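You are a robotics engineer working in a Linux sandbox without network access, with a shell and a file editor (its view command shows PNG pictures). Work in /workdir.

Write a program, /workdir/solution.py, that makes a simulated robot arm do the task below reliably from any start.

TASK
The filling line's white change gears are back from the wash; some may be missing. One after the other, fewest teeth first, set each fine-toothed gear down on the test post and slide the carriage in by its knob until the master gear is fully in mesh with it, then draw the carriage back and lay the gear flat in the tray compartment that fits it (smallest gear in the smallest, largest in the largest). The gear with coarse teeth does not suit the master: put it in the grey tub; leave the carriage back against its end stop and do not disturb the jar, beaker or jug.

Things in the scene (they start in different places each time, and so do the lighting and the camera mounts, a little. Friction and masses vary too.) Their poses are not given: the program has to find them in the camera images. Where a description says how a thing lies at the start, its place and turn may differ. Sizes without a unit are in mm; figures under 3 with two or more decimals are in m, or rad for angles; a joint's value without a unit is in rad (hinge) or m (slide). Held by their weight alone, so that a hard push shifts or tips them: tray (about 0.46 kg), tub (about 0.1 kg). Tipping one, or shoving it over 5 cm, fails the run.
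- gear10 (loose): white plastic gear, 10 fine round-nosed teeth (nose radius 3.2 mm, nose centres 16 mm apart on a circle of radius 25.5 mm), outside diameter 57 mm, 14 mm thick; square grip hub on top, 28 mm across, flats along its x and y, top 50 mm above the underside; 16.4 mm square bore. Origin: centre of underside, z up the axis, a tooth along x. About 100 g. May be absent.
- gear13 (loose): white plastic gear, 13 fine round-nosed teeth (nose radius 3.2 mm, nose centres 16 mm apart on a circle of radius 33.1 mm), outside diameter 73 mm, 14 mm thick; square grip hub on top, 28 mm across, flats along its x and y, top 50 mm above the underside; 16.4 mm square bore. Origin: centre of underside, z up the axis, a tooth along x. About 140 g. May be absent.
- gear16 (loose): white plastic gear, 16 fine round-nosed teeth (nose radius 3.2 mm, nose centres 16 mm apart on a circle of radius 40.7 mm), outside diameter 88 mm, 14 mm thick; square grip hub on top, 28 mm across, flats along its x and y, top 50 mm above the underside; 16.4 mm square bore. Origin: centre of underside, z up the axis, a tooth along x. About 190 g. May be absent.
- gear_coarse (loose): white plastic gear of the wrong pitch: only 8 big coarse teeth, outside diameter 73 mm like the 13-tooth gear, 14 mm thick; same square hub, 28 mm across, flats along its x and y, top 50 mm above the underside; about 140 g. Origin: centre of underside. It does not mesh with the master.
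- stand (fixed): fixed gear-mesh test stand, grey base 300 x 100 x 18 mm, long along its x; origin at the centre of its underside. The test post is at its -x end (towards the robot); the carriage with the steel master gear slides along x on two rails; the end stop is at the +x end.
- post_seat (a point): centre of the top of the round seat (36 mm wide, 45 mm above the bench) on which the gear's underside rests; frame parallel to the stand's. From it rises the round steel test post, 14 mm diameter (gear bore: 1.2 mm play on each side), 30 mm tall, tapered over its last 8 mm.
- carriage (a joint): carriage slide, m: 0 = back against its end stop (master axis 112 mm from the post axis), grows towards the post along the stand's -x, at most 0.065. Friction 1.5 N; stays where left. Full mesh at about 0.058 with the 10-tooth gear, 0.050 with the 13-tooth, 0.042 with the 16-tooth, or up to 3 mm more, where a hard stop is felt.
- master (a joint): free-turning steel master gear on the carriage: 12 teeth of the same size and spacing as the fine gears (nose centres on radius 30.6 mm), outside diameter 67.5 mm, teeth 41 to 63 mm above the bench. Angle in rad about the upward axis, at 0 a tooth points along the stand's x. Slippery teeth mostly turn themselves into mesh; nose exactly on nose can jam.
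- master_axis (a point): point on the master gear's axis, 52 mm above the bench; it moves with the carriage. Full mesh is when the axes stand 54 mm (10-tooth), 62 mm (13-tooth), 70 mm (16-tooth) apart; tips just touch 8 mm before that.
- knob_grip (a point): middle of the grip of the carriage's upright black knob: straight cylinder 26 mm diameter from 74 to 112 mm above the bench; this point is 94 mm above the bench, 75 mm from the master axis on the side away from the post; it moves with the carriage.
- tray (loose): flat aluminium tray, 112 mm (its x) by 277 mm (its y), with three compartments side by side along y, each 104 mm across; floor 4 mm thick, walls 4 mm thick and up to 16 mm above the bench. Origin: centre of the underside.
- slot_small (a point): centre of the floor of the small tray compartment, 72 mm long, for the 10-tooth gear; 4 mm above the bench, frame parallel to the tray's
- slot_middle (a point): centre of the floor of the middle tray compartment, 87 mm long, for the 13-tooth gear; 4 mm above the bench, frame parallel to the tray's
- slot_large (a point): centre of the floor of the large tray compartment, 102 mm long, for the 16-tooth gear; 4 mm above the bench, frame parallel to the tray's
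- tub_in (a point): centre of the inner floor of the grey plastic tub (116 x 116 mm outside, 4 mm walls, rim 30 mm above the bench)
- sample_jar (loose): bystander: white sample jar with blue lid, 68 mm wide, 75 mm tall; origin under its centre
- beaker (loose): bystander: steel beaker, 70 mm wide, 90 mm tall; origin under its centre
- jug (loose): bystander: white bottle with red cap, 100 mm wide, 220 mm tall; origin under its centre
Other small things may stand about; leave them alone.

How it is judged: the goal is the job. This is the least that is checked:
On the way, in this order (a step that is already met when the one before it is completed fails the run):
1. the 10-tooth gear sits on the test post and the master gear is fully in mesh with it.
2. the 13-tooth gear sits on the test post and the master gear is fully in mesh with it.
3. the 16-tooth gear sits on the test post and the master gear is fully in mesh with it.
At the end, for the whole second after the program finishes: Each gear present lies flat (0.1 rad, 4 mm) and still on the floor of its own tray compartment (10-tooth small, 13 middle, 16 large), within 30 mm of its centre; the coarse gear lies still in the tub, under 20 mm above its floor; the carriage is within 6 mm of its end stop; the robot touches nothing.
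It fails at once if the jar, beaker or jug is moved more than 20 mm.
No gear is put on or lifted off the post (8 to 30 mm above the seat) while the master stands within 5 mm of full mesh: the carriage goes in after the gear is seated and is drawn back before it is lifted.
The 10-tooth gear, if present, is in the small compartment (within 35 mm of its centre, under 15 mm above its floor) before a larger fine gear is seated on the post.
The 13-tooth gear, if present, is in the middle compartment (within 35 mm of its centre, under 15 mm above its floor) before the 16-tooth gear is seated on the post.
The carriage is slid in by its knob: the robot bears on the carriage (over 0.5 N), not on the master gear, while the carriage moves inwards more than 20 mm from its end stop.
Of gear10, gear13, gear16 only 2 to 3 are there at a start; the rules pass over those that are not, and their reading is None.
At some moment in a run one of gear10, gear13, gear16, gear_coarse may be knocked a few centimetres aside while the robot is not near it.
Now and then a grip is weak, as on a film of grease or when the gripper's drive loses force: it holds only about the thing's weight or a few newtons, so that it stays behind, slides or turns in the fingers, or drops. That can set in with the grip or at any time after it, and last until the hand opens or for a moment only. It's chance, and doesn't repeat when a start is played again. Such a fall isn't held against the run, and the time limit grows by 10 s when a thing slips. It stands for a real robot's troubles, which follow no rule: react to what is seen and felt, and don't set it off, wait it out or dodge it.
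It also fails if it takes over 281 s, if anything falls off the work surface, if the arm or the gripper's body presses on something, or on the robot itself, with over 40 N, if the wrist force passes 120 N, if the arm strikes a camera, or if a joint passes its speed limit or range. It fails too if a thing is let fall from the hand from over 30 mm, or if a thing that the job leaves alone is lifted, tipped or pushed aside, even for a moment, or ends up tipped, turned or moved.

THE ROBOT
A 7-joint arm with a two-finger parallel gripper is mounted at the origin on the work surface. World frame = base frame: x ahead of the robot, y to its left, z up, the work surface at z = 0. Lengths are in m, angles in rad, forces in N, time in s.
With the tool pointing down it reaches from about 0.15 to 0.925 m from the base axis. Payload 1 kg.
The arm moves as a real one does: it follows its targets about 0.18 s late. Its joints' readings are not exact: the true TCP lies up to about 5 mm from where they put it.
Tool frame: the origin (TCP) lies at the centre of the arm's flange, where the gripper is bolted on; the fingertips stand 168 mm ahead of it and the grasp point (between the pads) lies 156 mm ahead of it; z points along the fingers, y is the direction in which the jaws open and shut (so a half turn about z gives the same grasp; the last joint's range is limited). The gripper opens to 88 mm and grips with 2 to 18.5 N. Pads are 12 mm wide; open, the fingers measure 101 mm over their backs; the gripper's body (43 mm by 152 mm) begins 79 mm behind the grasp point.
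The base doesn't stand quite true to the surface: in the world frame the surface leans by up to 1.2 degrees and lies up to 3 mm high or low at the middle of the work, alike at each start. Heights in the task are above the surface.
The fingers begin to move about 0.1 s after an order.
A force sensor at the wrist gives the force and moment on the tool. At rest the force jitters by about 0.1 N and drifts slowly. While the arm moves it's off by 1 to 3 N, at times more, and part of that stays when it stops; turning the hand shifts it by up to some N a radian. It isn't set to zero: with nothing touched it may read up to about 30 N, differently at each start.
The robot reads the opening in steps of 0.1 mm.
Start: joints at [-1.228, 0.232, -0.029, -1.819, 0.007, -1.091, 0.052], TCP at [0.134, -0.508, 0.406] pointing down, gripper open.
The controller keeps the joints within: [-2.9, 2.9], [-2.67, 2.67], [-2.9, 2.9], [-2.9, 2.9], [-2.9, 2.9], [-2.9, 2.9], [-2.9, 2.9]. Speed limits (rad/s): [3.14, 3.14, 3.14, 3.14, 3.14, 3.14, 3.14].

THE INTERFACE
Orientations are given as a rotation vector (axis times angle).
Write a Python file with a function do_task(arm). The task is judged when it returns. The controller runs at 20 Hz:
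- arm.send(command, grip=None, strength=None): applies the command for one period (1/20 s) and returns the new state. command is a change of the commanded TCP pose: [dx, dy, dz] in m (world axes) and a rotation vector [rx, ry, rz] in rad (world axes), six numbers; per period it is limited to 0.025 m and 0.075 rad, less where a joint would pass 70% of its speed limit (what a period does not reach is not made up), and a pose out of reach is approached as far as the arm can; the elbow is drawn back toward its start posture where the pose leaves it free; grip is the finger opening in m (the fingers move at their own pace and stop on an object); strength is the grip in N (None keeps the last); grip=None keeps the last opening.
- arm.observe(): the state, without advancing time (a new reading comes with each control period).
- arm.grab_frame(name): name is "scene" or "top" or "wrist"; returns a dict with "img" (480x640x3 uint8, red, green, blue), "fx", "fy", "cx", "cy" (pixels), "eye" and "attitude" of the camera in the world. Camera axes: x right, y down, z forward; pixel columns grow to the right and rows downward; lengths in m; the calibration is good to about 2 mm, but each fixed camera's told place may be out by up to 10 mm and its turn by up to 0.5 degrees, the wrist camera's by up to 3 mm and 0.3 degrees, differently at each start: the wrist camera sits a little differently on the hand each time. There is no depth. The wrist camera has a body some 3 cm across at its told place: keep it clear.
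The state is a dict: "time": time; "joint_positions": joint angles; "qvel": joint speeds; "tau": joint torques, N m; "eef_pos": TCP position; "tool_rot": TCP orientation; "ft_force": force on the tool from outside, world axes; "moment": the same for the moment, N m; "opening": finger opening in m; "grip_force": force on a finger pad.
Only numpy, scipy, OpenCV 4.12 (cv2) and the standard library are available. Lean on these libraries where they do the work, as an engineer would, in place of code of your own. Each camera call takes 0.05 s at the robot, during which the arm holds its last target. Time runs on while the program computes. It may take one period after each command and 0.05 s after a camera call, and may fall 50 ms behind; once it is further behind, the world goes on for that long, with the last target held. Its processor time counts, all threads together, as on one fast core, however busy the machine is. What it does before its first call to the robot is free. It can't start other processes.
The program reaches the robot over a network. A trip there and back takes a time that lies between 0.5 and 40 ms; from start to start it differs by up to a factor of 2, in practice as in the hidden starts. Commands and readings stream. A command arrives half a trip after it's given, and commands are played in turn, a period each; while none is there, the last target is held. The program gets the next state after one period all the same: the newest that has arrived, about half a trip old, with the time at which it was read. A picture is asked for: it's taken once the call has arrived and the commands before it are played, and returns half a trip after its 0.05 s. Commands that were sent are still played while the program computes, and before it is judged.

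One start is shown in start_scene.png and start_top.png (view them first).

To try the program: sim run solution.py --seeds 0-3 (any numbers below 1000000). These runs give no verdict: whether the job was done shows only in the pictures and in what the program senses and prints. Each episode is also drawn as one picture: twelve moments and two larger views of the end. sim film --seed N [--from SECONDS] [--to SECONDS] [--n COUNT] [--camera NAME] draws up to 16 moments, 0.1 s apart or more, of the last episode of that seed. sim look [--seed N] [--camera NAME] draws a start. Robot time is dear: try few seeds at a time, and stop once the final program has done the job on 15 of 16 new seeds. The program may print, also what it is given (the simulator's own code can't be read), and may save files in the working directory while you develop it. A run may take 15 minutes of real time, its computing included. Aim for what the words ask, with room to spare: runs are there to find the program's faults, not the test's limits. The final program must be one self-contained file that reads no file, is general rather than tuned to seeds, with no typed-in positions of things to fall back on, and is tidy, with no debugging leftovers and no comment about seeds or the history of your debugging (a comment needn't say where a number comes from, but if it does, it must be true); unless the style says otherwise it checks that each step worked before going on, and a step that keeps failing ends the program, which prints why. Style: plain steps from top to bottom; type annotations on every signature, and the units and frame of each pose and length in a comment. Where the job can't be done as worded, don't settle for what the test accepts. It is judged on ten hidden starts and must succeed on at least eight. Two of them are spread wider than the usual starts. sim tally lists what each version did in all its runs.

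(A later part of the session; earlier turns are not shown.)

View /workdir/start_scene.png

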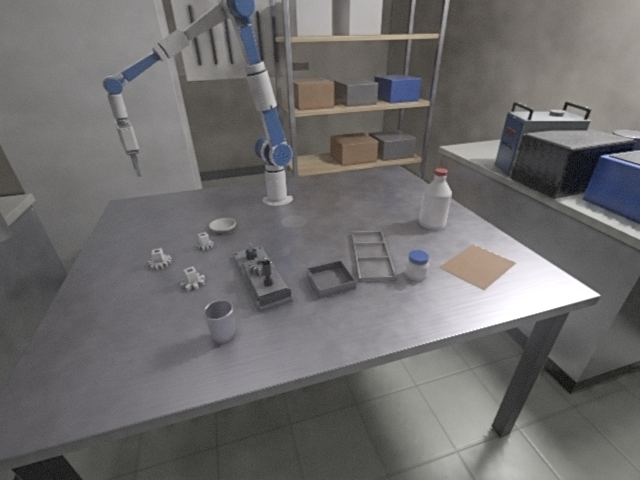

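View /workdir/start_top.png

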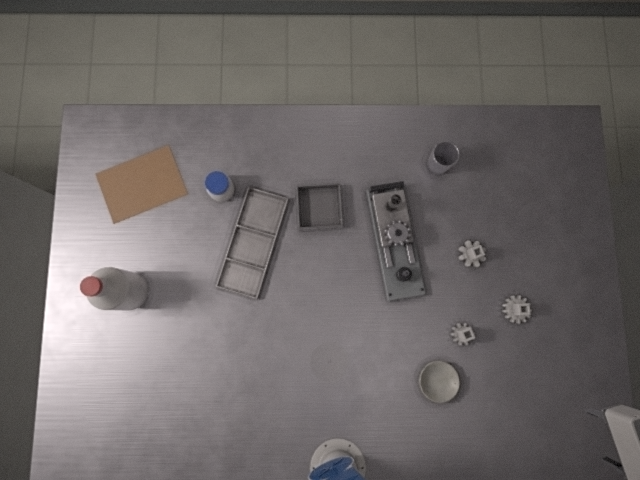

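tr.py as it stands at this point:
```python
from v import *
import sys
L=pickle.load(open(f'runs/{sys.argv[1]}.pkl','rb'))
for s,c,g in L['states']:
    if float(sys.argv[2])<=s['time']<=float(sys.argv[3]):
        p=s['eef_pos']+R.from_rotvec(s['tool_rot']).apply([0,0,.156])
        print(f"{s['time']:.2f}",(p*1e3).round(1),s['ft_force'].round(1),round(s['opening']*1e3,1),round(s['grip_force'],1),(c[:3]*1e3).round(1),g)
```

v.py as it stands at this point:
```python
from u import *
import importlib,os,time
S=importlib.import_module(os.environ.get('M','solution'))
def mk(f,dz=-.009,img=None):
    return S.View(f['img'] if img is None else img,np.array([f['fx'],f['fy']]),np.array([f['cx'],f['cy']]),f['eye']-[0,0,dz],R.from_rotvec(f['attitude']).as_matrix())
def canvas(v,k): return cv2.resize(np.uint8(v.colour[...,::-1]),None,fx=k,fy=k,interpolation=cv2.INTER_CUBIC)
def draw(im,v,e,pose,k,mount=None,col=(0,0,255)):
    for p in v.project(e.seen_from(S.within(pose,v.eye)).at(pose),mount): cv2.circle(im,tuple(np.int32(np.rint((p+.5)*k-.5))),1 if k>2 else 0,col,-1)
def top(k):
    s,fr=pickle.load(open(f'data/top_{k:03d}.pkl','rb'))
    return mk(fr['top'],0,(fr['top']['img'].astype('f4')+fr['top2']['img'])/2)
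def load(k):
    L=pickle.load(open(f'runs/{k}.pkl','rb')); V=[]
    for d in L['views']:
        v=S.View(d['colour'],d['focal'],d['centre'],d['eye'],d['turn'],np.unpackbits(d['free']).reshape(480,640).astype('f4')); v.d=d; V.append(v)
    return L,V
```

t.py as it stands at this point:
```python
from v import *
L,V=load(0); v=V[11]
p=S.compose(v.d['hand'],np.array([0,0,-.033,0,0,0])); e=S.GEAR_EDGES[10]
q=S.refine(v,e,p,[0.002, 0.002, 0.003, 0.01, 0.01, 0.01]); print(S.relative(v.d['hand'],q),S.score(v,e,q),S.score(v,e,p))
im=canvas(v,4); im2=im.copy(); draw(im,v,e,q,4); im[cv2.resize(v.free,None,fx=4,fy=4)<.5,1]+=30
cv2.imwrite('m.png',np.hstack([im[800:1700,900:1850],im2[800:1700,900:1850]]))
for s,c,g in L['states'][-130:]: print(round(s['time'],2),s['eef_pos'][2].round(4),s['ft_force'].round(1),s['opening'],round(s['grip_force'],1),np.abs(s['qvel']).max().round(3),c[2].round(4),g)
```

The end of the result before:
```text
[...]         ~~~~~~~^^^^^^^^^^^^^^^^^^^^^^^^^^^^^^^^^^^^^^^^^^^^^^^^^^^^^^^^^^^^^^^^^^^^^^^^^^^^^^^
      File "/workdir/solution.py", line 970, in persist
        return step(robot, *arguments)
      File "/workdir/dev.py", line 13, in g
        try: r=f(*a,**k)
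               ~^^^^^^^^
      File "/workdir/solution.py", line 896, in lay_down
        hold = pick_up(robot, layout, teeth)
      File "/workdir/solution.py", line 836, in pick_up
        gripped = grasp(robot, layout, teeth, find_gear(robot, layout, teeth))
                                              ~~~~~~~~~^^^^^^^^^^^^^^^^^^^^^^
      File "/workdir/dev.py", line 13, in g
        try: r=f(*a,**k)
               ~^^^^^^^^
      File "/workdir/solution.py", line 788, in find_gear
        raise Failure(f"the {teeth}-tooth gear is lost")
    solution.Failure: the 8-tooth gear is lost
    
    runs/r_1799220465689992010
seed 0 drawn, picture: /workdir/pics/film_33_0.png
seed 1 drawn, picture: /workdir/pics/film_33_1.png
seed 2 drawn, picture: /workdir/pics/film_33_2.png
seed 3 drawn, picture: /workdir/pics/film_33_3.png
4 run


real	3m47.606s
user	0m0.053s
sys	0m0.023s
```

```bash
cd /workdir; cat runs/3.txt | cut -c1-220; python3 tr.py 3 22.5 25; cat > t.py <<'E'
from v import *
L,V=load(3); cv2.imwrite('m.png',grid([canvas(V[i],1) for i in (-1,-2,7,8)],2))
E
python3 t.py
```

View /workdir/pics/film_33_0.png

View /workdir/m.png

```text
   0.0-   0.3 survey_from_top [] v0 [Layout(park=array([ 0.1343, -0.507 ,  0.2493,  0.0018,  0.0004, -1.312 ]), stand=array([ 0.481 , -0.042 ,  0.    ,  0.    ,  0.    ,  0.0349,  0.    ]), tray=array([0.575 , 0.331 , 0.
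   5.0-   5.0 follow_stand [] v1 [ 0.4789 -0.0362 -0.0056  0.0127  0.0058  0.0267  0.0179]
   5.0-   5.0 fit_stand [] v1 [ 0.4789 -0.0362 -0.0056  0.0127  0.0058  0.0267  0.0179]
   7.5-   7.5 follow_stand [] v2 [ 0.4794 -0.0346 -0.0029  0.0125 -0.0019  0.0286  0.0173]
   7.5-   7.5 fit_stand [] v2 [ 0.4794 -0.0346 -0.0029  0.0125 -0.0019  0.0286  0.0173]
   9.9-   9.9 follow_stand [] v3 [ 0.4782 -0.0348 -0.003   0.0081  0.0001  0.0296  0.0177]
   9.9-   9.9 fit_stand [] v3 [ 0.4782 -0.0348 -0.003   0.0081  0.0001  0.0296  0.0177]
   9.9-   9.9 fit_mount [] v3 [array([ 0.4788, -0.0354, -0.0037,  0.0154, -0.0017,  0.0289,  0.0176]), array([0.0004, 0.0009, 0.0003, 0.0002, 0.0012, 0.0004])]
   9.9-   9.9 master_yaw [] v4 0.4886921905584123
   9.9-  12.2 measure_vessel ['tray'] v5 [ 0.5699  0.3391 -0.0019 -0.0004 -0.0017  4.1936]
  12.2-  13.9 measure_vessel ['tub'] v6 [ 0.6762  0.1326  0.0016  0.0003 -0.0001  0.0021]
  16.6-  16.6 fit_gear [16] v7 [array([ 0.4145, -0.3528,  0.001 , -0.0019,  0.0033,  0.1133]), 0.7973594831513993]
  18.3-  18.3 fit_gear [8] v8 [array([ 0.4085, -0.1912, -0.    ,  0.0014,  0.0013,  1.1567]), 0.7255661443090241]
  19.7-  19.7 fit_gear [10] v9 [array([ 0.536 , -0.2876,  0.    ,  0.0005,  0.0009,  1.4915]), 0.7628636416960989]
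  13.9-  19.7 take_stock [] v9 None
  20.7-  20.7 fit_gear [10] v10 [array([ 0.536 , -0.2877,  0.0001, -0.0001,  0.0007,  1.4927]), 0.759755491358501]
  19.9-  20.7 find_gear [10] v10 [ 0.536  -0.2877  0.0001 -0.0001  0.0007  1.4927]
  22.0-  23.1   feel False [ 0.5362 -0.2878  0.0345  0.0001 -0.0012 -0.078 ]
  20.7-  23.5 grasp [10] v10 [-0.0004  0.     -0.0338  0.      0.      1.5708]
  19.7-  24.2 seat_on_post !! the gear slipped out of the fingers
  26.4-  26.4 fit_gear [10] v11 [array([ 0.5355, -0.2869,  0.0001, -0.    ,  0.0015,  1.4925]), 0.7637610107592716]
  25.4-  26.4 find_gear [10] v11 [ 0.5355 -0.2869  0.0001 -0.      0.0015  1.4925]
  27.6-  28.7   feel False [ 0.5358 -0.2869  0.0345  0.0001 -0.0012 -0.078 ]
  26.4-  29.1 grasp [10] v11 [-0.0005  0.     -0.0339  0.      0.      1.5708]
  29.9-  30.2 check_hold [10] v12 [-0.0006 -0.     -0.034   0.0031 -0.001   1.5681]
  32.2-  32.2 check_hold [10] v13 [-0.0005 -0.0002 -0.0336  0.0011  0.0002  1.5673]
  32.9-  34.9   feel True [ 0.4788 -0.0356  0.077  -0.     -0.0005  0.1079]
  25.3-  36.3 seat_on_post [10] v14 None
  38.7-  38.7 follow_stand [] v15 [ 0.4794 -0.035  -0.0001 -0.      0.0001  0.0291  0.0169]
  39.1-  40.1   feel False [ 0.6486 -0.0304  0.0974  0.0019  0.0007  1.5998]
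  36.3-  40.5 take_knob [] v15 None
  40.5-  42.7   feel True [ 0.6043 -0.0317  0.0965  0.0019 -0.0054  1.6003]
  43.0-  43.0 follow_stand [] v16 [ 0.4789 -0.0345  0.      0.     -0.0001  0.0291  0.0602]
  40.5-  43.0 slide [True] v16 [True]
  36.3-  43.0 mesh [10] v16 None
  43.0-  43.0 take_knob [] v16 None
  43.0-  45.0   feel True [ 0.665  -0.0301  0.0962  0.0018  0.0072  1.5998]
  45.4-  45.4 follow_stand [] v17 [ 0.4792 -0.0347 -0.0002  0.      0.0002  0.029   0.0001]
  43.0-  45.4 slide [False] v17 [True]
  46.9-  46.9 follow_stand [] v18 [ 0.4794 -0.0347 -0.0001  0.      0.0002  0.0292  0.0004]
  46.9-  46.9 master_yaw [] v18 0.4886921905584123
  48.5-  48.5 fit_gear [10] v19 [array([ 0.4772, -0.0356,  0.0441, -0.0016,  0.0015,  1.6211]), 0.744026767226633]
  48.5-  48.5 fit_gear [8] v19 [array([ 0.3909, -0.0766,  0.0449, -0.0001,  0.0003,  1.1325]), 0.32009275084598043]
  47.0-  48.5 find_gear [10] v19 [ 0.4772 -0.0356  0.0441 -0.0016  0.0015  1.6211]
  49.7-  50.8   feel False [ 0.477  -0.0355  0.0785  0.0019  0.0008  1.6211]
  48.5-  51.2 grasp [10] v19 [-0.0002  0.     -0.0339  0.      0.      0.    ]
  52.0-  52.4 check_hold [10] v20 [-0.0009 -0.0005 -0.0352 -0.0006  0.0015  0.0036]
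  55.2-  55.2 check_hold [10] v21 [-0.0011 -0.0005 -0.0359 -0.0004  0.0007  0.0045]
  55.9-  57.6   feel False [ 0.4837  0.389   0.0316  0.0022 -0.0001  1.9162]
  46.9-  59.0 lay_down [10] v22 None
  62.6-  62.6 fit_gear [16] v23 [array([ 0.4153, -0.3531,  0.0015, -0.0047,  0.0008,  0.1135]), 0.8047486680302629]
  59.1-  62.6 find_gear [16] v23 [ 0.4153 -0.3531  0.0015 -0.0047  0.0008  0.1135]
  64.7-  65.8   feel False [ 0.4154 -0.3531  0.0359  0.0006 -0.0012  0.1135]
  62.6-  66.2 grasp [16] v23 [ 0.      0.     -0.0328  0.      0.      0.    ]
  67.0-  67.3 check_hold [16] v24 [-0.0007 -0.0003 -0.0325 -0.004   0.0044 -0.0001]
  69.5-  69.5 check_hold [16] v25 [-0.0008 -0.0003 -0.0327 -0.0041  0.0055 -0.0005]
  69.5-  71.5   feel True [ 0.4793 -0.0352  0.0764  0.0003 -0.0012  0.2731]
  59.0-  72.9 seat_on_post [16] v26 None
  75.3-  75.3 follow_stand [] v27 [ 0.479  -0.0351 -0.0001 -0.0001  0.0002  0.0291  0.0002]
  75.6-  76.6   feel False [ 0.6653 -0.0299  0.0974  0.0019  0.0007  1.5998]
  72.9-  77.1 take_knob [] v27 None
  77.1-  79.3   feel True [ 0.6191 -0.0312  0.0966  0.0019 -0.0043  1.6002]
  79.6-  79.6 follow_stand [] v28 [ 0.479  -0.0346  0.     -0.0001 -0.0001  0.0292  0.0457]
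  77.1-  79.6 slide [True] v28 [True]
  72.9-  79.6 mesh [16] v28 None
  79.6-  79.6 take_knob [] v28 None
  79.6-  81.3   feel True [ 0.665  -0.03    0.0963  0.0019  0.006   1.5997]
  81.6-  81.6 follow_stand [] v29 [ 0.4788 -0.0347 -0.0001 -0.      0.0002  0.0291 -0.0002]
  79.6-  81.6 slide [False] v29 [True]
  83.1-  83.1 follow_stand [] v30 [ 0.4789 -0.035  -0.0001 -0.      0.0002  0.0291 -0.    ]
  83.1-  83.1 master_yaw [] v30 0.5061454830783556
  84.7-  84.7 fit_gear [16] v31 [array([ 0.4765, -0.0347,  0.0441, -0.0036,  0.0003,  0.2087]), 0.7900995198079961]
  84.7-  84.7 fit_gear [10] v31 [array([ 0.4346, -0.0819,  0.0451,  0.0001, -0.0007,  1.5437]), 0.15574239753243702]
  84.7-  84.7 fit_gear [10] v31 [array([ 0.4147, -0.0353,  0.0449,  0.0001,  0.0003,  0.0077]), 0.1870751095748291]
  83.3-  84.7 find_gear [16] v31 [ 0.4765 -0.0347  0.0441 -0.0036  0.0003  0.2087]
  86.0-  87.1   feel False [ 0.4763 -0.0345  0.0785  0.0019  0.0011  1.7795]
  84.7-  87.5 grasp [16] v31 [-0.0003  0.     -0.0338  0.      0.     -1.5708]
  88.3-  88.7 check_hold [16] v32 [-0.0004 -0.0002 -0.0341  0.006   0.0088 -1.5697]
  91.3-  91.3 check_hold [16] v33 [-0.0005 -0.0002 -0.0343  0.007   0.0109 -1.5701]
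  91.3-  92.9   feel True [ 0.6426  0.2983  0.033   0.0021 -0.0013  1.7443]
  83.1-  94.3 lay_down [16] v34 None
  94.4-  97.2 find_gear !! the 8-tooth gear is lost
  94.3-  97.2 lay_down !! the 8-tooth gear is lost
22.52 [ 536.5 -288.9   48.8] [ 3.  -0.4  0.7] 50.0 0.0 [ 0.   0.  -2.2] None
22.57 [ 536.4 -288.8   46.6] [ 2.3 -0.2  0.4] 50.0 0.0 [ 0.   0.  -2.2] None
22.62 [ 536.4 -288.8   44.3] [ 2.8 -0.   0.2] 50.0 0.0 [ 0.   0.  -2.2] None
22.68 [ 536.4 -288.7   42.1] [ 2.4 -0.7  0.4] 50.0 0.0 [ 0.   0.  -2.2] None
22.73 [ 536.4 -288.7   39.9] [ 3.1 -0.   0.5] 50.0 0.0 [ 0.   0.  -2.2] None
22.77 [ 536.4 -288.6   37.6] [3.1 0.5 0.1] 50.0 0.0 [ 0.   0.  -2.2] None
22.82 [ 536.3 -288.6   35.4] [ 2.5 -0.4  0.3] 50.0 0.0 [ 0.   0.  -2.2] None
22.88 [ 536.3 -288.5   33.2] [ 2.7  0.  -0.2] 50.0 0.0 [0. 0. 0.] None
22.93 [ 536.3 -288.5   31. ] [2.9 0.  1. ] 50.0 0.0 [0. 0. 0.] None
22.98 [ 536.2 -288.4   29. ] [2.8 0.2 0.2] 50.0 0.0 [0. 0. 0.] None
23.02 [ 536.1 -288.3   27.7] [3.1 0.  0. ] 50.0 0.0 [0. 0. 0.] None
23.07 [ 536.1 -288.3   27. ] [ 2.7  0.3 -0.1] 50.0 0.0 [0. 0. 0.] None
23.12 [ 536.2 -288.4   26.7] [ 2.9 -0.   0.2] 50.0 0.0 [0. 0. 0.] 0.0
23.18 [ 536.3 -288.4   26.6] [ 2.6 -0.1  0.1] 50.0 0.0 [0. 0. 0.] None
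23.23 [ 536.4 -288.5   26.6] [3.  0.1 0.3] 49.2 0.0 [0. 0. 0.] None
23.27 [ 536.4 -288.5   26.5] [2.9 0.1 0.1] 43.6 0.0 [0. 0. 0.] None
23.32 [ 536.4 -288.4   26.5] [2.9 0.  0.2] 35.6 0.0 [0. 0. 0.] None
23.38 [ 536.3 -288.4   26.5] [ 2.7 -1.1  0.5] 27.9 18.5 [0. 0. 0.] None
23.43 [ 536.3 -288.4   26.5] [2.7 0.2 0.8] 27.9 18.5 [0. 0. 0.] None
23.48 [ 536.3 -288.4   26.5] [2.6 0.3 1.3] 27.9 18.5 [0. 0. 0.] None
23.52 [ 536.4 -288.5   26.5] [2.7 0.4 1.5] 27.9 18.5 [-0.  -0.   0.2] None
23.57 [ 536.5 -288.6   26.4] [2.8 0.1 0.8] 27.9 10.6 [-0.  -0.   0.9] None
23.62 [ 536.5 -288.6   26.4] [3.  0.1 0.6] 27.9 6.0 [-0.  -0.   1.9] None
23.68 [ 536.4 -288.6   26.3] [ 2.8 -0.   0.6] 27.9 5.6 [-0.  -0.   2.9] None
23.73 [ 536.2 -288.5   26.3] [ 3.  -0.1 -0.5] 27.9 5.6 [-0.  -0.1  3.6] None
23.77 [ 535.7 -288.1   27. ] [ 2.9 -0.1 -0.4] 27.9 5.6 [-0.  -0.1  3.8] None
23.82 [ 535.3 -287.9   28.8] [ 3.1  0.3 -0.4] 27.9 5.6 [-0.  -0.1  3.8] None
23.88 [ 534.8 -287.8   31.4] [ 2.9  0.9 -0.4] 27.9 5.6 [-0.  -0.1  3.8] None
23.93 [ 534.5 -287.7   34.6] [2.7 0.9 0. ] 27.9 5.6 [-0.  -0.1  3.8] None
23.98 [ 534.7 -287.8   38.4] [ 2.3  0.1 -0.3] 27.9 5.6 [-0.  -0.1  3.8] None
24.02 [ 535.1 -288.    42.5] [ 3.8  1.2 -0.1] 27.9 5.6 [-0.  -0.1  3.8] None
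24.07 [ 535.5 -288.2   46.6] [ 3.2  0.7 -1.1] 27.9 5.6 [-0.  -0.1  3.6] None
24.12 [ 535.8 -288.4   50.6] [ 2.6  0.8 -0.3] 27.8 5.6 [-0.  -0.   2.9] None
24.18 [ 536.2 -288.8   54.8] [ 2.9 -0.   0.6] 18.1 0.0 [-0.  -0.   1.9] None
24.23 [ 536.4 -289.    58.6] [2.8 0.  0.5] 6.3 0.0 [0. 0. 0.] 0.05
24.27 [ 536.5 -289.1   61.8] [2.6 0.6 0.3] 2.2 0.0 [0. 0. 0.] None
24.32 [ 536.5 -289.2   64.2] [ 2.8  0.2 -0. ] 1.9 0.0 [0. 0. 0.] None
24.38 [ 536.5 -289.2   65.7] [ 3.  -0.   0.2] 7.5 0.0 [0. 0. 0.] None
24.43 [ 536.4 -289.1   66.4] [2.5 0.1 0.4] 15.6 0.0 [0. 0. 0.] None
24.48 [ 536.3 -289.1   66.7] [ 2.6  0.  -0. ] 24.3 0.0 [0. 0. 0.] None
24.52 [ 536.2 -289.    66.8] [ 2.7 -0.   0.1] 33.6 0.0 [0. 0. 0.] None
24.57 [ 536.1 -289.    66.9] [2.5 0.1 0.1] 42.8 0.0 [0. 0. 0.] None
24.62 [ 536.1 -289.    66.9] [ 2.7  0.  -0. ] 47.5 0.0 [0. 0. 0.] None
24.68 [ 536.1 -289.    67. ] [ 2.9 -0.1 -0.1] 49.1 0.0 [0. 0. 0.] None
24.73 [ 536.1 -289.    67. ] [ 2.6  0.  -0. ] 49.7 0.0 [0. 0. 0.] None
24.77 [ 536.1 -289.    67.1] [ 2.8 -0.1  0.1] 49.8 0.0 [0. 0. 0.] None
24.82 [ 536.2 -289.    67.1] [ 2.7  0.1 -0.1] 50.0 0.0 [0. 0. 0.] None
24.88 [ 536.2 -289.    67.2] [2.7 0.2 0. ] 50.0 0.0 [0. 0. 0.] None
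24.93 [ 536.2 -289.    67.2] [ 2.7  0.1 -0. ] 50.0 0.0 [-0.  -0.   0.6] None
24.98 [ 536.3 -289.1   67.2] [ 2.8  0.2 -0. ] 50.0 0.0 [-0.  -0.   2.6] None
```

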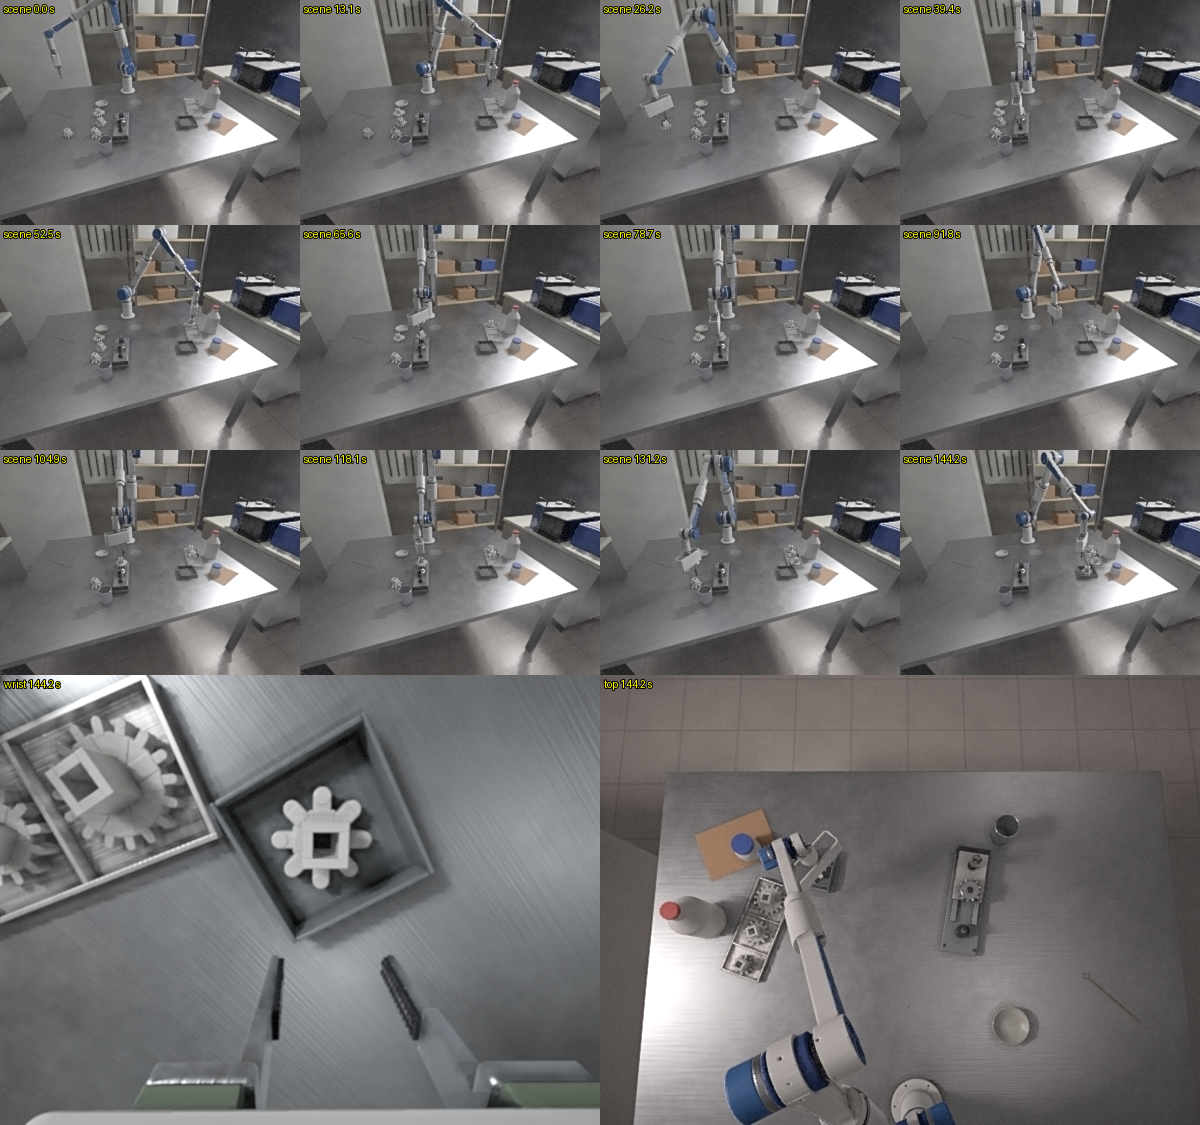

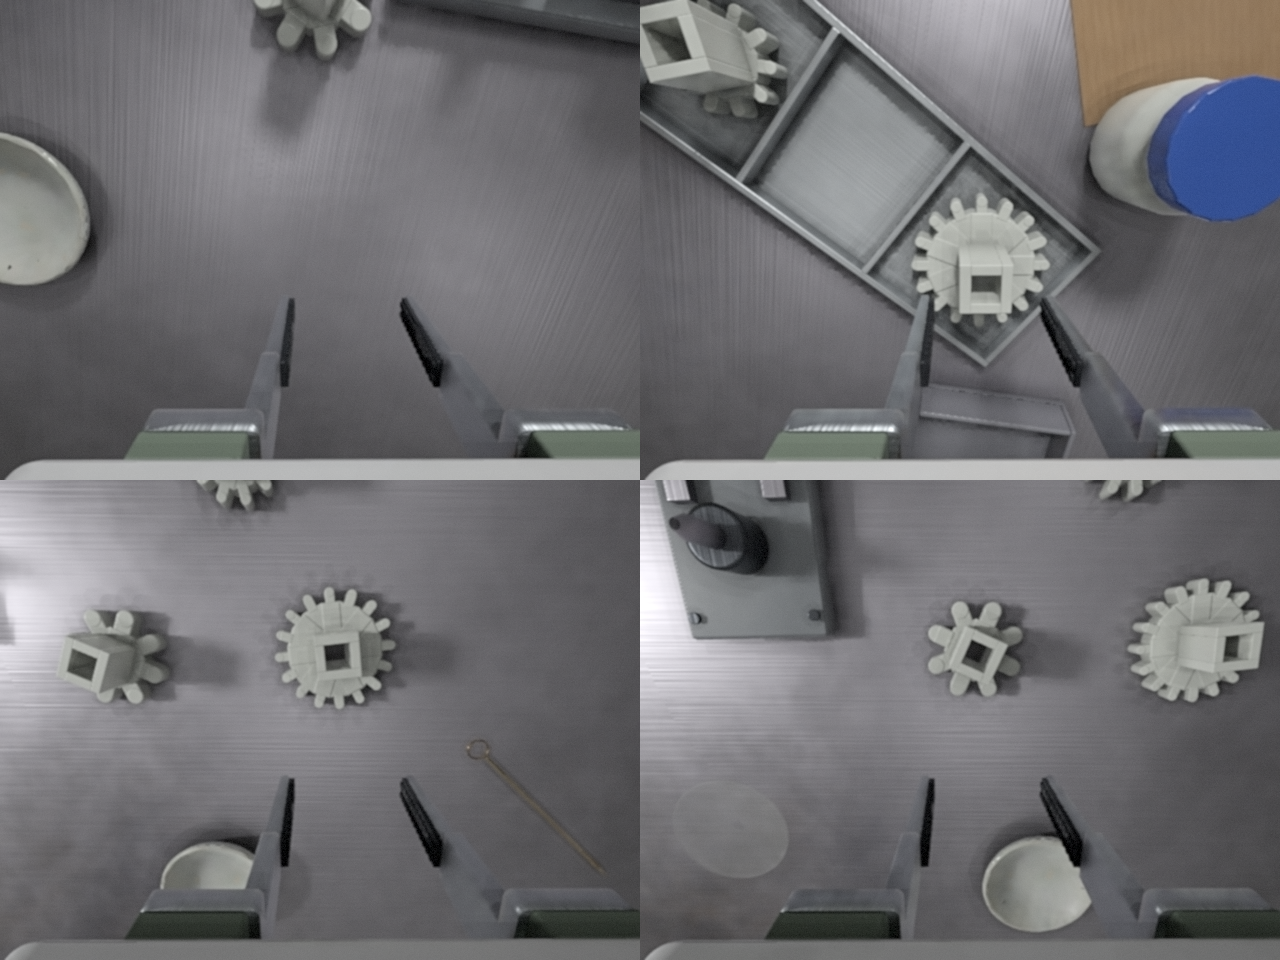

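```bash
cd /workdir; sim film --seed 3 --from 18 --to 96 --n 16 --camera top; cat > t.py <<'E'
from v import *
ims=[]
for k in range(4):
    L,V=load(k); lay=L['layout']; print(k,V[5].d['bench'],V[5].d['mount'],lay['tray'],lay['tub'])
    for i,e,p in ((5,S.TRAY_EDGES,lay['tray']),(6,S.TUB_EDGES,lay['tub'])):
        im=canvas(V[i],2); draw(im,V[i],e,p,2.0001); ims.append(im[100:600,200:1100]); print('  ',S.score(V[i],e,p))
    print('\n'.join(l for l in L['calls'] if 'feel True' in l or 'check_hold' in l and 0))
cv2.imwrite('m.png',grid(ims,2))
E
python3 t.py
```

View /workdir/m.png

```text
picture: /workdir/pics/part_1_3.png
0 [ 0.      0.     -0.0061  0.0146 -0.0053  0.    ] [-0.0001 -0.0005 -0.0001  0.0012  0.0011  0.0003] [ 0.4728  0.438  -0.0029  0.0002 -0.0006  4.3667] [ 0.6381  0.2901  0.0027 -0.      0.0004  1.3706]
   0.7696608983541812
   0.6112471869991597
  28.8-  30.7   feel True [ 0.458  -0.1267  0.0768  0.0013 -0.0015  0.9154]
  35.8-  38.2   feel True [ 0.5814 -0.1493  0.097   0.0006 -0.0062  1.3975]
  38.5-  40.8   feel True [ 0.6413 -0.16    0.0965  0.0028  0.0111  1.3963]
  52.0-  53.6   feel True [ 0.3807  0.473   0.032   0.002  -0.0016  1.0473]
  64.4-  66.5   feel True [ 0.4578 -0.1271  0.0777  0.0008 -0.0014  0.6258]
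  71.6-  74.1   feel True [ 0.588  -0.1505  0.0969  0.0006 -0.0061  1.3975]
  74.4-  76.4   feel True [ 0.6413 -0.16    0.0965  0.0031  0.0055  1.3963]
  87.5-  89.0   feel True [ 0.4583  0.4435  0.0318  0.002  -0.0001  1.9182]
 100.5- 102.5   feel True [ 0.4585 -0.1273  0.0772  0.0002 -0.0012  0.0615]
 108.1- 110.4   feel True [ 0.5961 -0.1519  0.0967  0.0009 -0.0052  1.3974]
 110.7- 112.5   feel True [ 0.6413 -0.16    0.0963  0.0032  0.0063  1.3968]
 122.9- 124.5   feel True [ 0.5516  0.4106  0.0315  0.0024 -0.0019  1.3946]
1 [ 0.     -0.     -0.0048  0.0063  0.0056  0.    ] [ 0.0021 -0.0004 -0.0001  0.0013  0.0014  0.0002] [ 0.4847  0.4229  0.0003  0.     -0.0005  4.273 ] [ 0.6481  0.1003  0.0006 -0.     -0.0003  0.0125]
   0.7943355896405496
   0.6448705920011213
  27.7-  29.5   feel True [ 0.5298 -0.0708  0.0804  0.0004 -0.003   0.4811]
  34.9-  37.0   feel True [ 0.6531 -0.0505  0.0962  0.0023 -0.0038  1.7319]
  37.3-  39.3   feel True [ 0.7129 -0.041   0.0964  0.0017  0.007   1.7309]
  49.6-  50.9   feel True [0.3951 0.465  0.0372 0.002  0.0002 2.092 ]
  64.7-  66.5   feel True [ 0.5295 -0.0712  0.0798 -0.0001 -0.0033  0.1635]
  72.2-  74.6   feel True [ 0.66   -0.0494  0.0962  0.0023 -0.0041  1.7319]
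  74.9-  76.7   feel True [ 0.7129 -0.0409  0.0963  0.0017  0.0065  1.7311]
 101.3- 102.7   feel True [ 0.6484  0.1004  0.0394  0.0017 -0.0021  1.224 ]
2 [ 0.      0.     -0.0069  0.0096 -0.0037  0.    ] [-0.0001 -0.0009 -0.0003  0.0011 -0.0008 -0.0003] [ 0.4191  0.3506 -0.0024  0.0002 -0.0002  4.1615] [ 0.5879  0.2026 -0.0031  0.      0.      1.4258]
   0.7719319263307847
   0.7439471779052209
  28.3-  30.4   feel True [ 0.4553 -0.0155  0.0778  0.0012 -0.0009  1.0724]
  35.4-  37.8   feel True [ 0.5793 -0.0346  0.0971  0.0011 -0.0066  1.4209]
  38.1-  40.4   feel True [ 0.6392 -0.0435  0.0966  0.0017  0.0109  1.4205]
  51.4-  52.7   feel True [ 0.3364  0.4033  0.0358  0.0021 -0.0018  1.0474]
  64.5-  66.4   feel True [ 0.4553 -0.0161  0.077   0.0004 -0.001   0.313 ]
  71.8-  74.3   feel True [ 0.5856 -0.0356  0.0968  0.0012 -0.0057  1.4209]
  74.6-  76.5   feel True [ 0.6392 -0.0436  0.0964  0.0021  0.0067  1.421 ]
  87.0-  88.4   feel True [ 0.4062  0.3592  0.0353  0.002  -0.0001  2.0946]
  99.8- 101.8   feel True [ 0.4549 -0.0162  0.0769  0.0005 -0.0008  0.4173]
 107.1- 109.4   feel True [ 0.5934 -0.0368  0.0968  0.0012 -0.0054  1.4209]
 109.7- 111.4   feel True [ 0.6392 -0.0436  0.0964  0.0021  0.0062  1.421 ]
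 121.6- 123.0   feel True [ 0.4903  0.3075  0.0353  0.0019 -0.      1.9208]
 136.4- 137.9   feel True [ 0.5886  0.2029  0.0351  0.002  -0.0016  1.3959]
3 [ 0.      0.     -0.0039  0.0154 -0.0017  0.    ] [0.0004 0.0009 0.0003 0.0002 0.0012 0.0004] [ 0.5699  0.3391 -0.0019 -0.0004 -0.0017  4.1936] [ 0.6762  0.1326  0.0016  0.0003 -0.0001  0.0021]
   0.7628445572832425
   0.6235496893253094
  32.9-  34.9   feel True [ 0.4788 -0.0356  0.077  -0.     -0.0005  0.1079]
  40.5-  42.7   feel True [ 0.6043 -0.0317  0.0965  0.0019 -0.0054  1.6003]
  43.0-  45.0   feel True [ 0.665  -0.0301  0.0962  0.0018  0.0072  1.5998]
  69.5-  71.5   feel True [ 0.4793 -0.0352  0.0764  0.0003 -0.0012  0.2731]
  77.1-  79.3   feel True [ 0.6191 -0.0312  0.0966  0.0019 -0.0043  1.6002]
  79.6-  81.3   feel True [ 0.665  -0.03    0.0963  0.0019  0.006   1.5997]
  91.3-  92.9   feel True [ 0.6426  0.2983  0.033   0.0021 -0.0013  1.7443]
```

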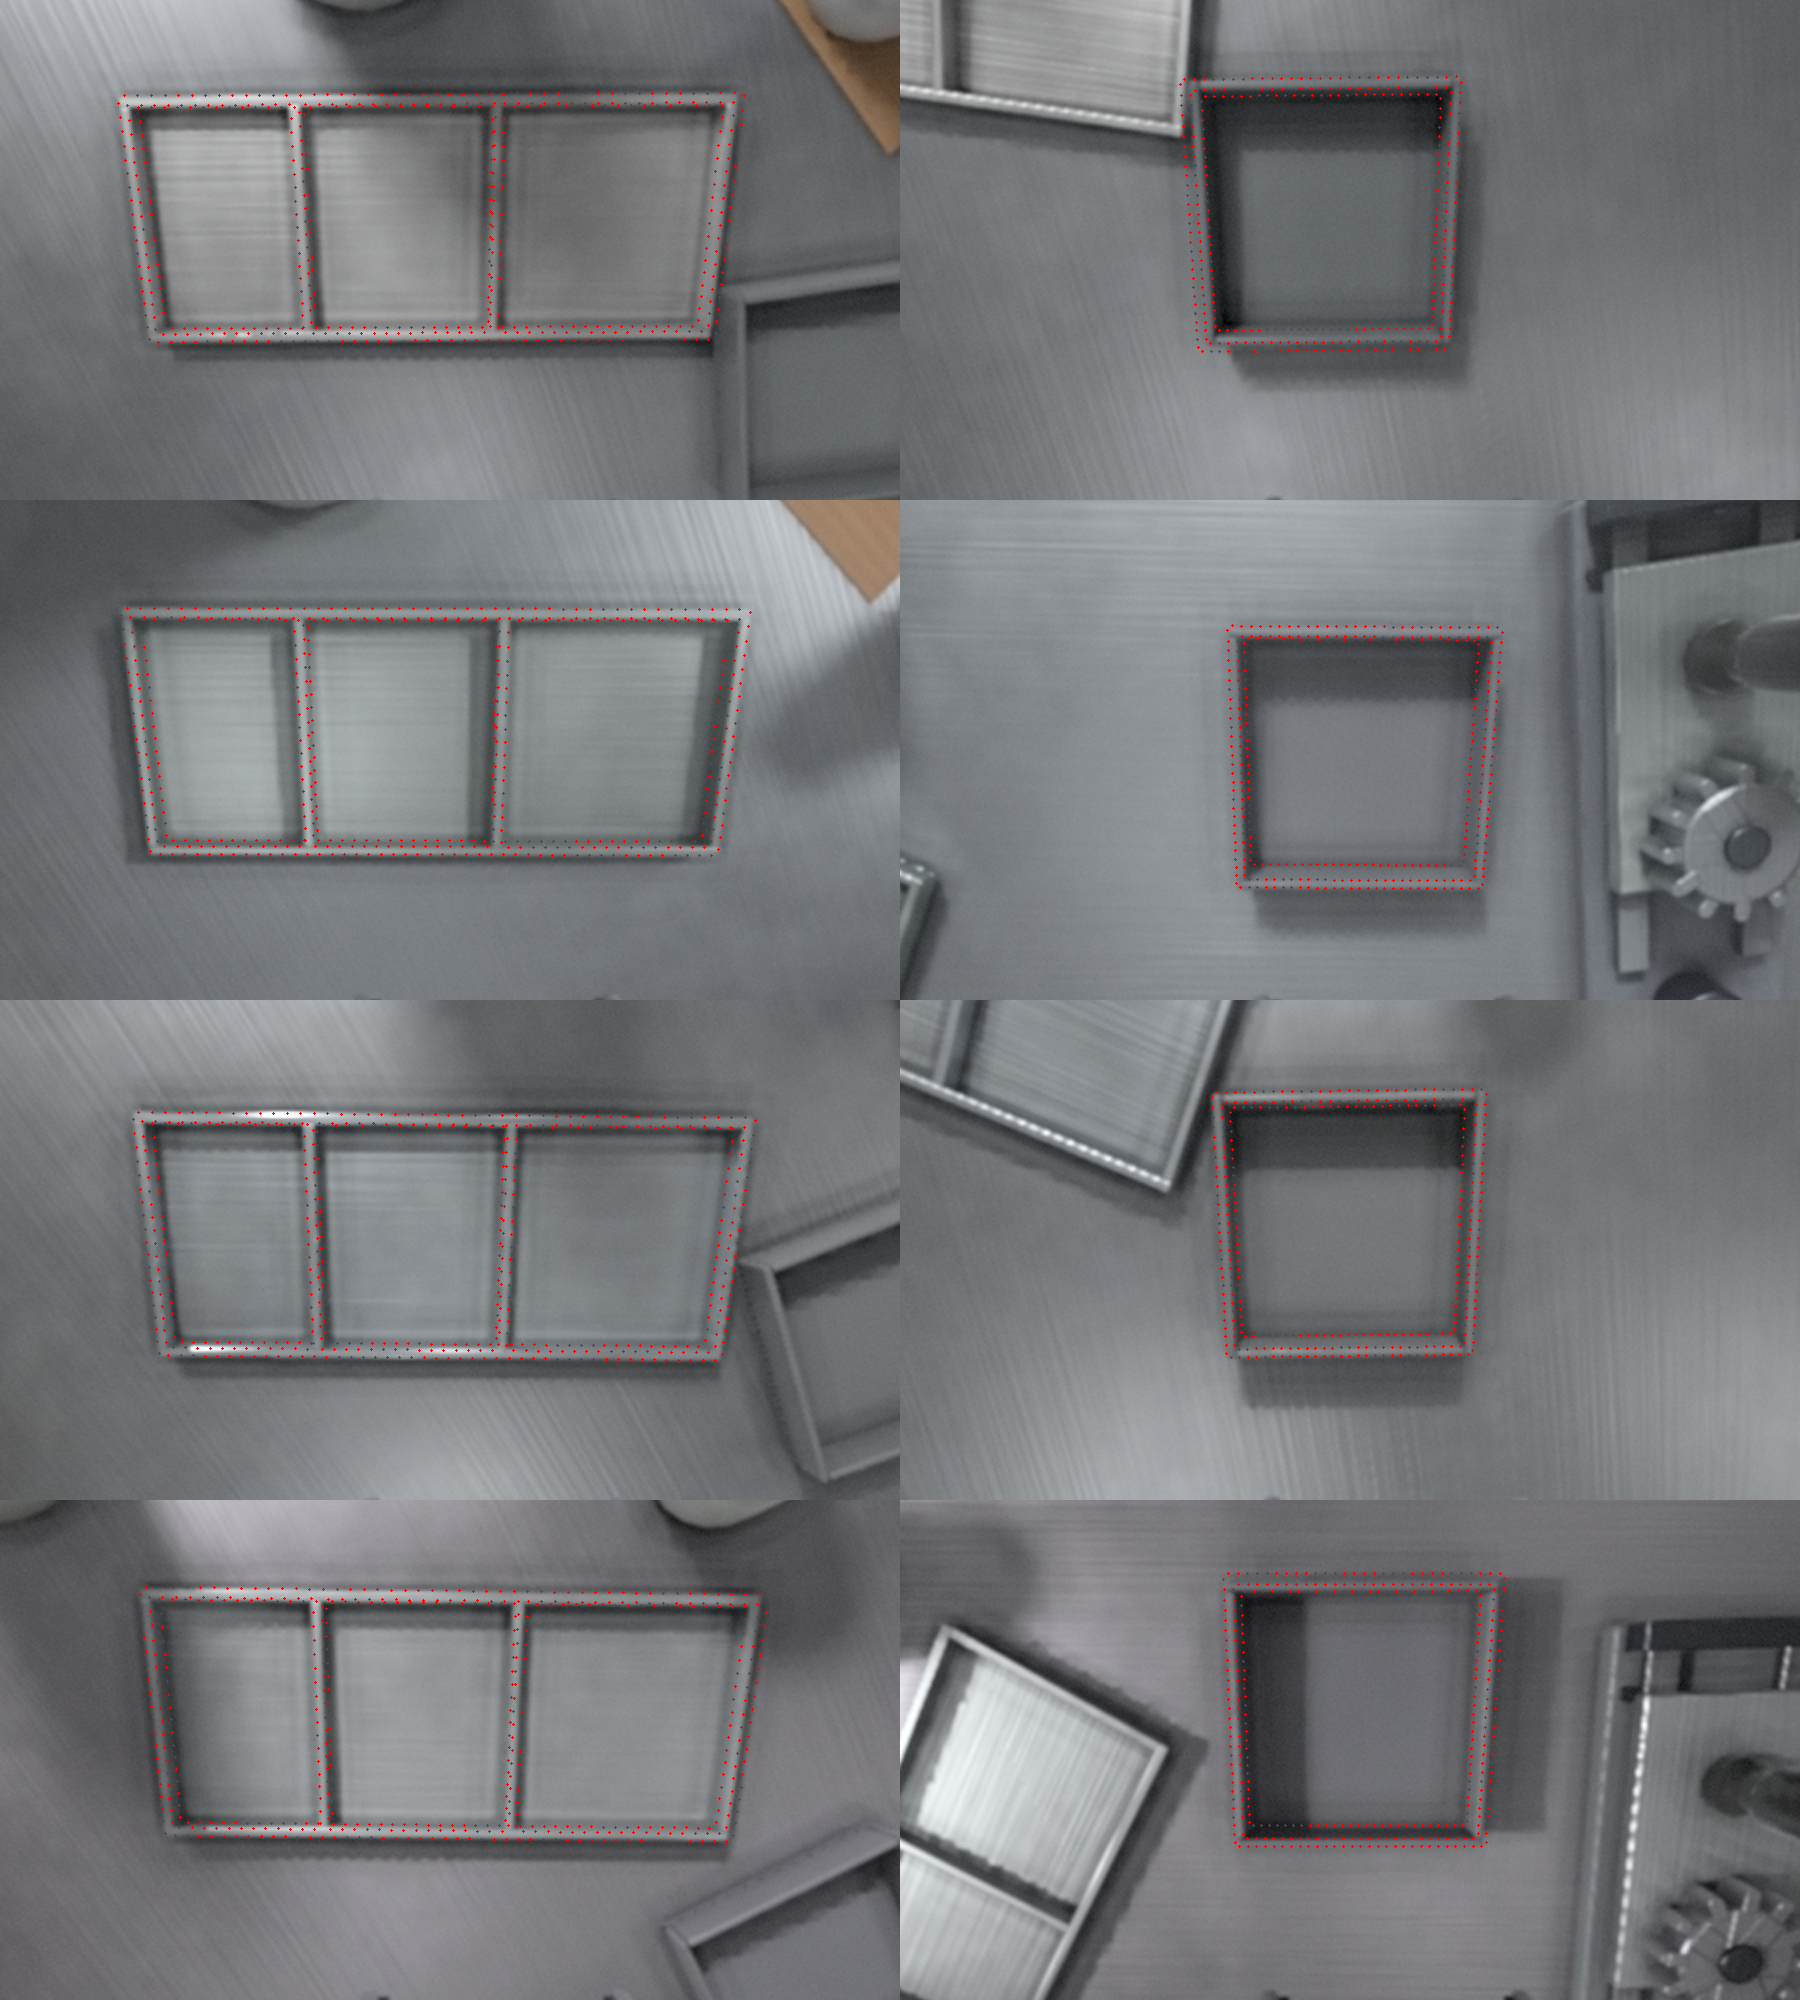

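View /workdir/pics/part_1_3.png

```bash
cd /workdir; cat > ev.py <<'E'
from v import *
import sys
for k in sys.argv[1:]:
    L=pickle.load(open(f'runs/{k}.pkl','rb')); st=[s for s,c,g in L['states']]
    g=np.array([s['grip_force'] for s in st]); t=np.array([s['time'] for s in st]); o=np.array([s['opening'] for s in st])
    cmd=[(i,gg) for i,(s,c,gg) in enumerate(L['states']) if gg is not None]; out=[]
    for (i,a),(j,b) in zip(cmd,cmd[1:]+[(len(st)-1,1)]):
        if a==0 and j>i+8:
            x=g[i+7:j]; w=np.where(abs(x-18.5)>2.5)[0]
            if len(w): out.append(f'grip@{t[i]:.1f}-{t[j]:.1f} weak {t[i+7+w[0]]:.1f}-{t[i+7+w[-1]]:.1f} med {np.median(x[w]):.1f} open {o[i+7:j].min()*1e3:.1f}-{o[i+7:j].max()*1e3:.1f}')
    print(k,out)
E
python3 ev.py 0 1 2 3; python3 tr.py 3 55 57.8 | awk 'NR%3==0';  python3 tr.py 1 86.5 89.5 | awk 'NR%3==0'; grep check_hold runs/1.txt
```

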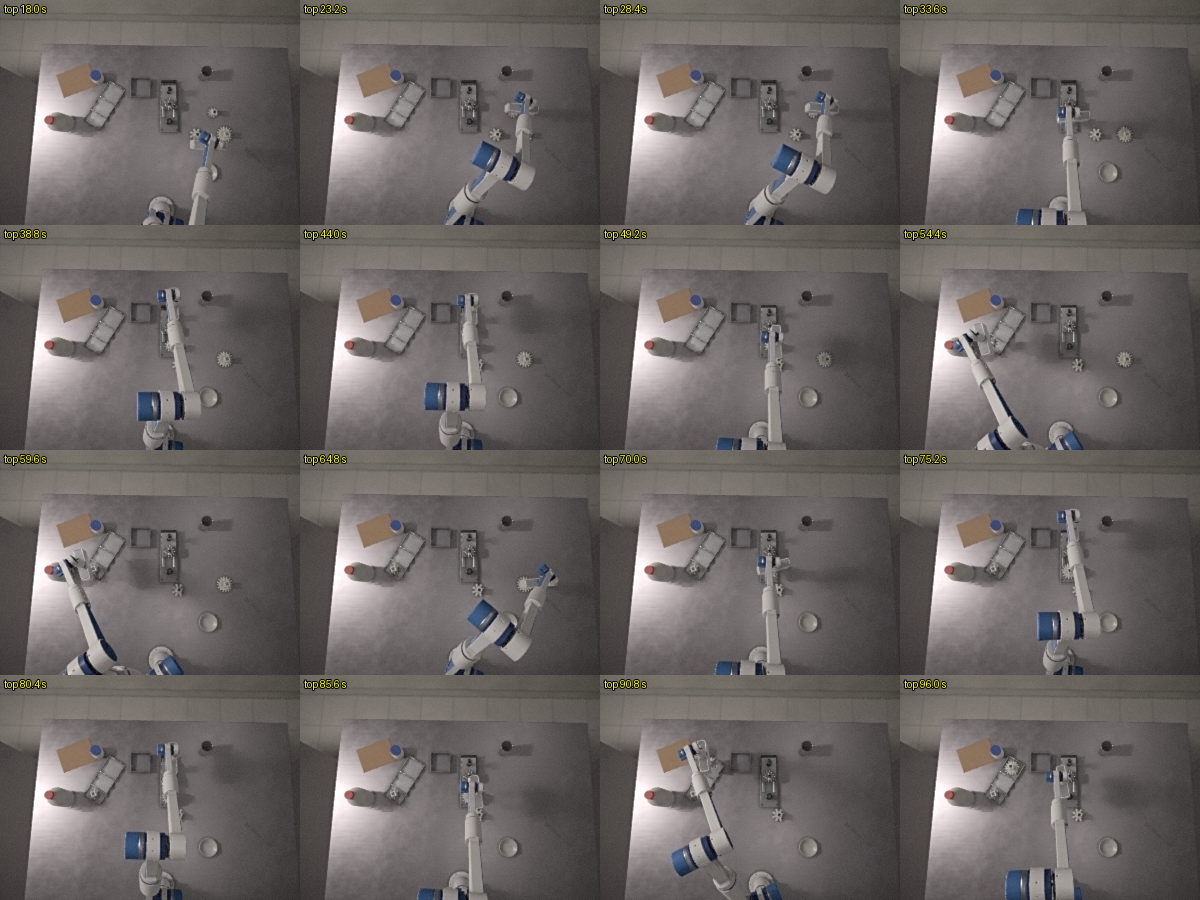

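```text
0 []
1 []
2 []
3 ['grip@23.1-24.2 weak 23.6-24.2 med 5.6 open 18.1-27.9']
55.12 [483.6 387.6  66.7] [ 2.6 -0.1 -1. ] 27.8 18.5 [0. 0. 0.] None
55.36 [483.1 387.3  65.9] [ 2.6 -0.3 -0.6] 27.8 18.5 [-0.   0.   0.1] None
55.51 [482.8 387.2  65.6] [ 2.5 -0.3 -1.1] 27.8 18.5 [-0.   0.   0.1] None
55.66 [483.3 387.7  66.1] [ 2.8 -0.2 -0.7] 27.8 18.5 [0. 0. 0.] None
55.81 [483.4 387.8  66.4] [ 2.6 -0.4 -0.9] 27.8 18.5 [0. 0. 0.] None
55.96 [483.4 387.9  66.4] [ 2.6 -0.4 -0.8] 27.8 18.5 [ 0.   0.  -1.8] None
56.11 [483.6 388.   64.3] [ 2.7 -0.4 -1.2] 27.8 18.5 [ 0.   0.  -1.8] None
56.26 [484.2 388.7  59.7] [ 3.2 -0.1 -1. ] 27.8 18.5 [ 0.   0.  -1.8] None
56.41 [483.9 388.5  54.1] [ 2.8 -0.3 -0.7] 27.8 18.5 [ 0.   0.  -1.8] None
56.56 [483.5 388.3  48.6] [ 2.1  0.2 -0.9] 27.8 18.5 [ 0.   0.  -0.7] None
56.71 [483.5 388.2  45.3] [ 2.8 -0.3 -0.8] 27.8 18.5 [ 0.   0.  -0.7] None
56.86 [483.5 388.3  43. ] [ 2.9 -0.4 -1.1] 27.8 18.5 [ 0.   0.  -0.7] None
57.01 [483.5 388.3  40.8] [ 2.8 -0.5 -0.6] 27.8 18.5 [ 0.   0.  -0.7] None
57.16 [483.4 388.3  38.6] [ 2.8 -0.3 -0.8] 27.8 18.5 [ 0.   0.  -0.7] None
57.31 [483.4 388.3  36.4] [ 2.6  0.  -1.1] 27.8 18.5 [ 0.   0.  -0.7] None
57.46 [483.6 388.4  35. ] [ 2.2 -0.5  3. ] 27.8 18.5 [0. 0. 0.] None
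57.61 [483.6 388.5  34.2] [ 2.5 -0.3  2.9] 27.8 18.5 [0. 0. 0.] 0.05
57.76 [483.4 388.3  33.4] [ 2.7 -0.4  0.5] 34.1 0.0 [0. 0. 0.] None
86.62 [471.  428.   62.4] [-0.2 -5.3 -4.5] 27.8 18.5 [0. 0. 0.] None
86.78 [471.5 428.7  59.6] [ 0.  -4.5 -3.8] 27.8 18.5 [0. 0. 0.] None
87.02 [471.2 428.9  59. ] [ 0.1 -4.7 -3.8] 27.8 18.5 [0. 0. 0.] None
87.17 [471.  428.8  58.7] [ 0.  -4.8 -3.6] 27.8 18.5 [0.  0.1 0.1] None
87.32 [470.8 428.7  58.5] [ 0.1 -4.4 -3.6] 27.8 18.5 [0. 0. 0.] None
87.47 [470.9 428.8  58.6] [-0.1 -4.5 -3.6] 27.8 18.5 [0. 0. 0.] None
87.62 [471.1 429.1  58.9] [ 0.1 -4.4 -3.7] 27.8 18.5 [-0.   0.  -1.8] None
87.77 [471.2 429.1  58.1] [-0.2 -4.7 -3.5] 27.8 18.5 [-0.   0.  -1.8] None
87.92 [471.8 429.8  54.2] [-0.2 -4.4 -3.7] 27.8 18.5 [-0.   0.  -1.8] None
88.07 [471.9 429.9  48.9] [ 0.  -4.5 -3.6] 27.8 18.5 [-0.   0.  -1.8] None
88.22 [471.4 429.5  43.2] [ 0.1 -4.8 -4. ] 27.8 18.5 [-0.   0.  -0.7] None
88.37 [471.2 429.3  38.9] [ 0.3 -4.6 -4. ] 27.8 18.5 [-0.   0.  -0.7] None
88.52 [471.2 429.4  36.4] [ 0.5 -4.6 -3.3] 27.8 18.5 [-0.   0.  -0.7] None
88.67 [471.2 429.4  34.2] [ 0.2 -4.4 -3.9] 27.8 18.5 [-0.   0.  -0.7] None
88.82 [471.5 429.7  32.9] [-0.5 -4.6 -0.3] 27.8 18.5 [-0.   0.  -0.7] None
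88.97 [471.6 429.9  30.6] [-0.8 -4.4 -0.6] 27.8 18.5 [-0.   0.  -0.7] None
89.12 [471.6 429.8  28.1] [-0.1 -4.5 -0.5] 27.8 18.5 [0. 0. 0.] None
89.27 [471.6 429.6  26.6] [ 0.  -4.3 -0.6] 27.8 18.5 [0. 0. 0.] None
89.42 [471.6 429.5  26.3] [ 0.8 -4.  -1.7] 28.1 0.6 [0. 0. 0.] None
  24.6-  25.0 check_hold [10] v10 [-0.0007  0.0001 -0.0337  0.006  -0.0045 -0.0025]
  27.0-  27.0 check_hold [10] v11 [-0.0006  0.     -0.0341  0.0081 -0.0082 -0.0025]
  46.4-  46.7 check_hold [10] v18 [-0.0003 -0.0003 -0.033   0.0001 -0.0048 -1.5682]
  49.6-  49.6 check_hold [10] v19 [-0.0004 -0.0003 -0.0333 -0.0011 -0.0051 -1.5677]
  61.9-  62.2 check_hold [13] v23 [-0.0002 -0.     -0.0328  0.0019 -0.005   3.1413]
  64.7-  64.7 check_hold [13] v24 [-0.0003  0.     -0.033   0.0041 -0.0071  3.1403]
  83.8-  84.2 check_hold [13] v31 [-0.0001 -0.0002 -0.0332  0.0018 -0.0008  1.5743]
  86.9-  86.9 check_hold [13] v32 [-0.0003 -0.0001 -0.0337  0.0031 -0.001   1.5729]
  97.8-  98.2 check_hold [8] v35 [-0.0002 -0.0002 -0.0331 -0.0003 -0.01   -0.0022]
 100.6- 100.6 check_hold [8] v36 [ 0.     -0.0002 -0.0325 -0.0017 -0.0073  0.    ]
```

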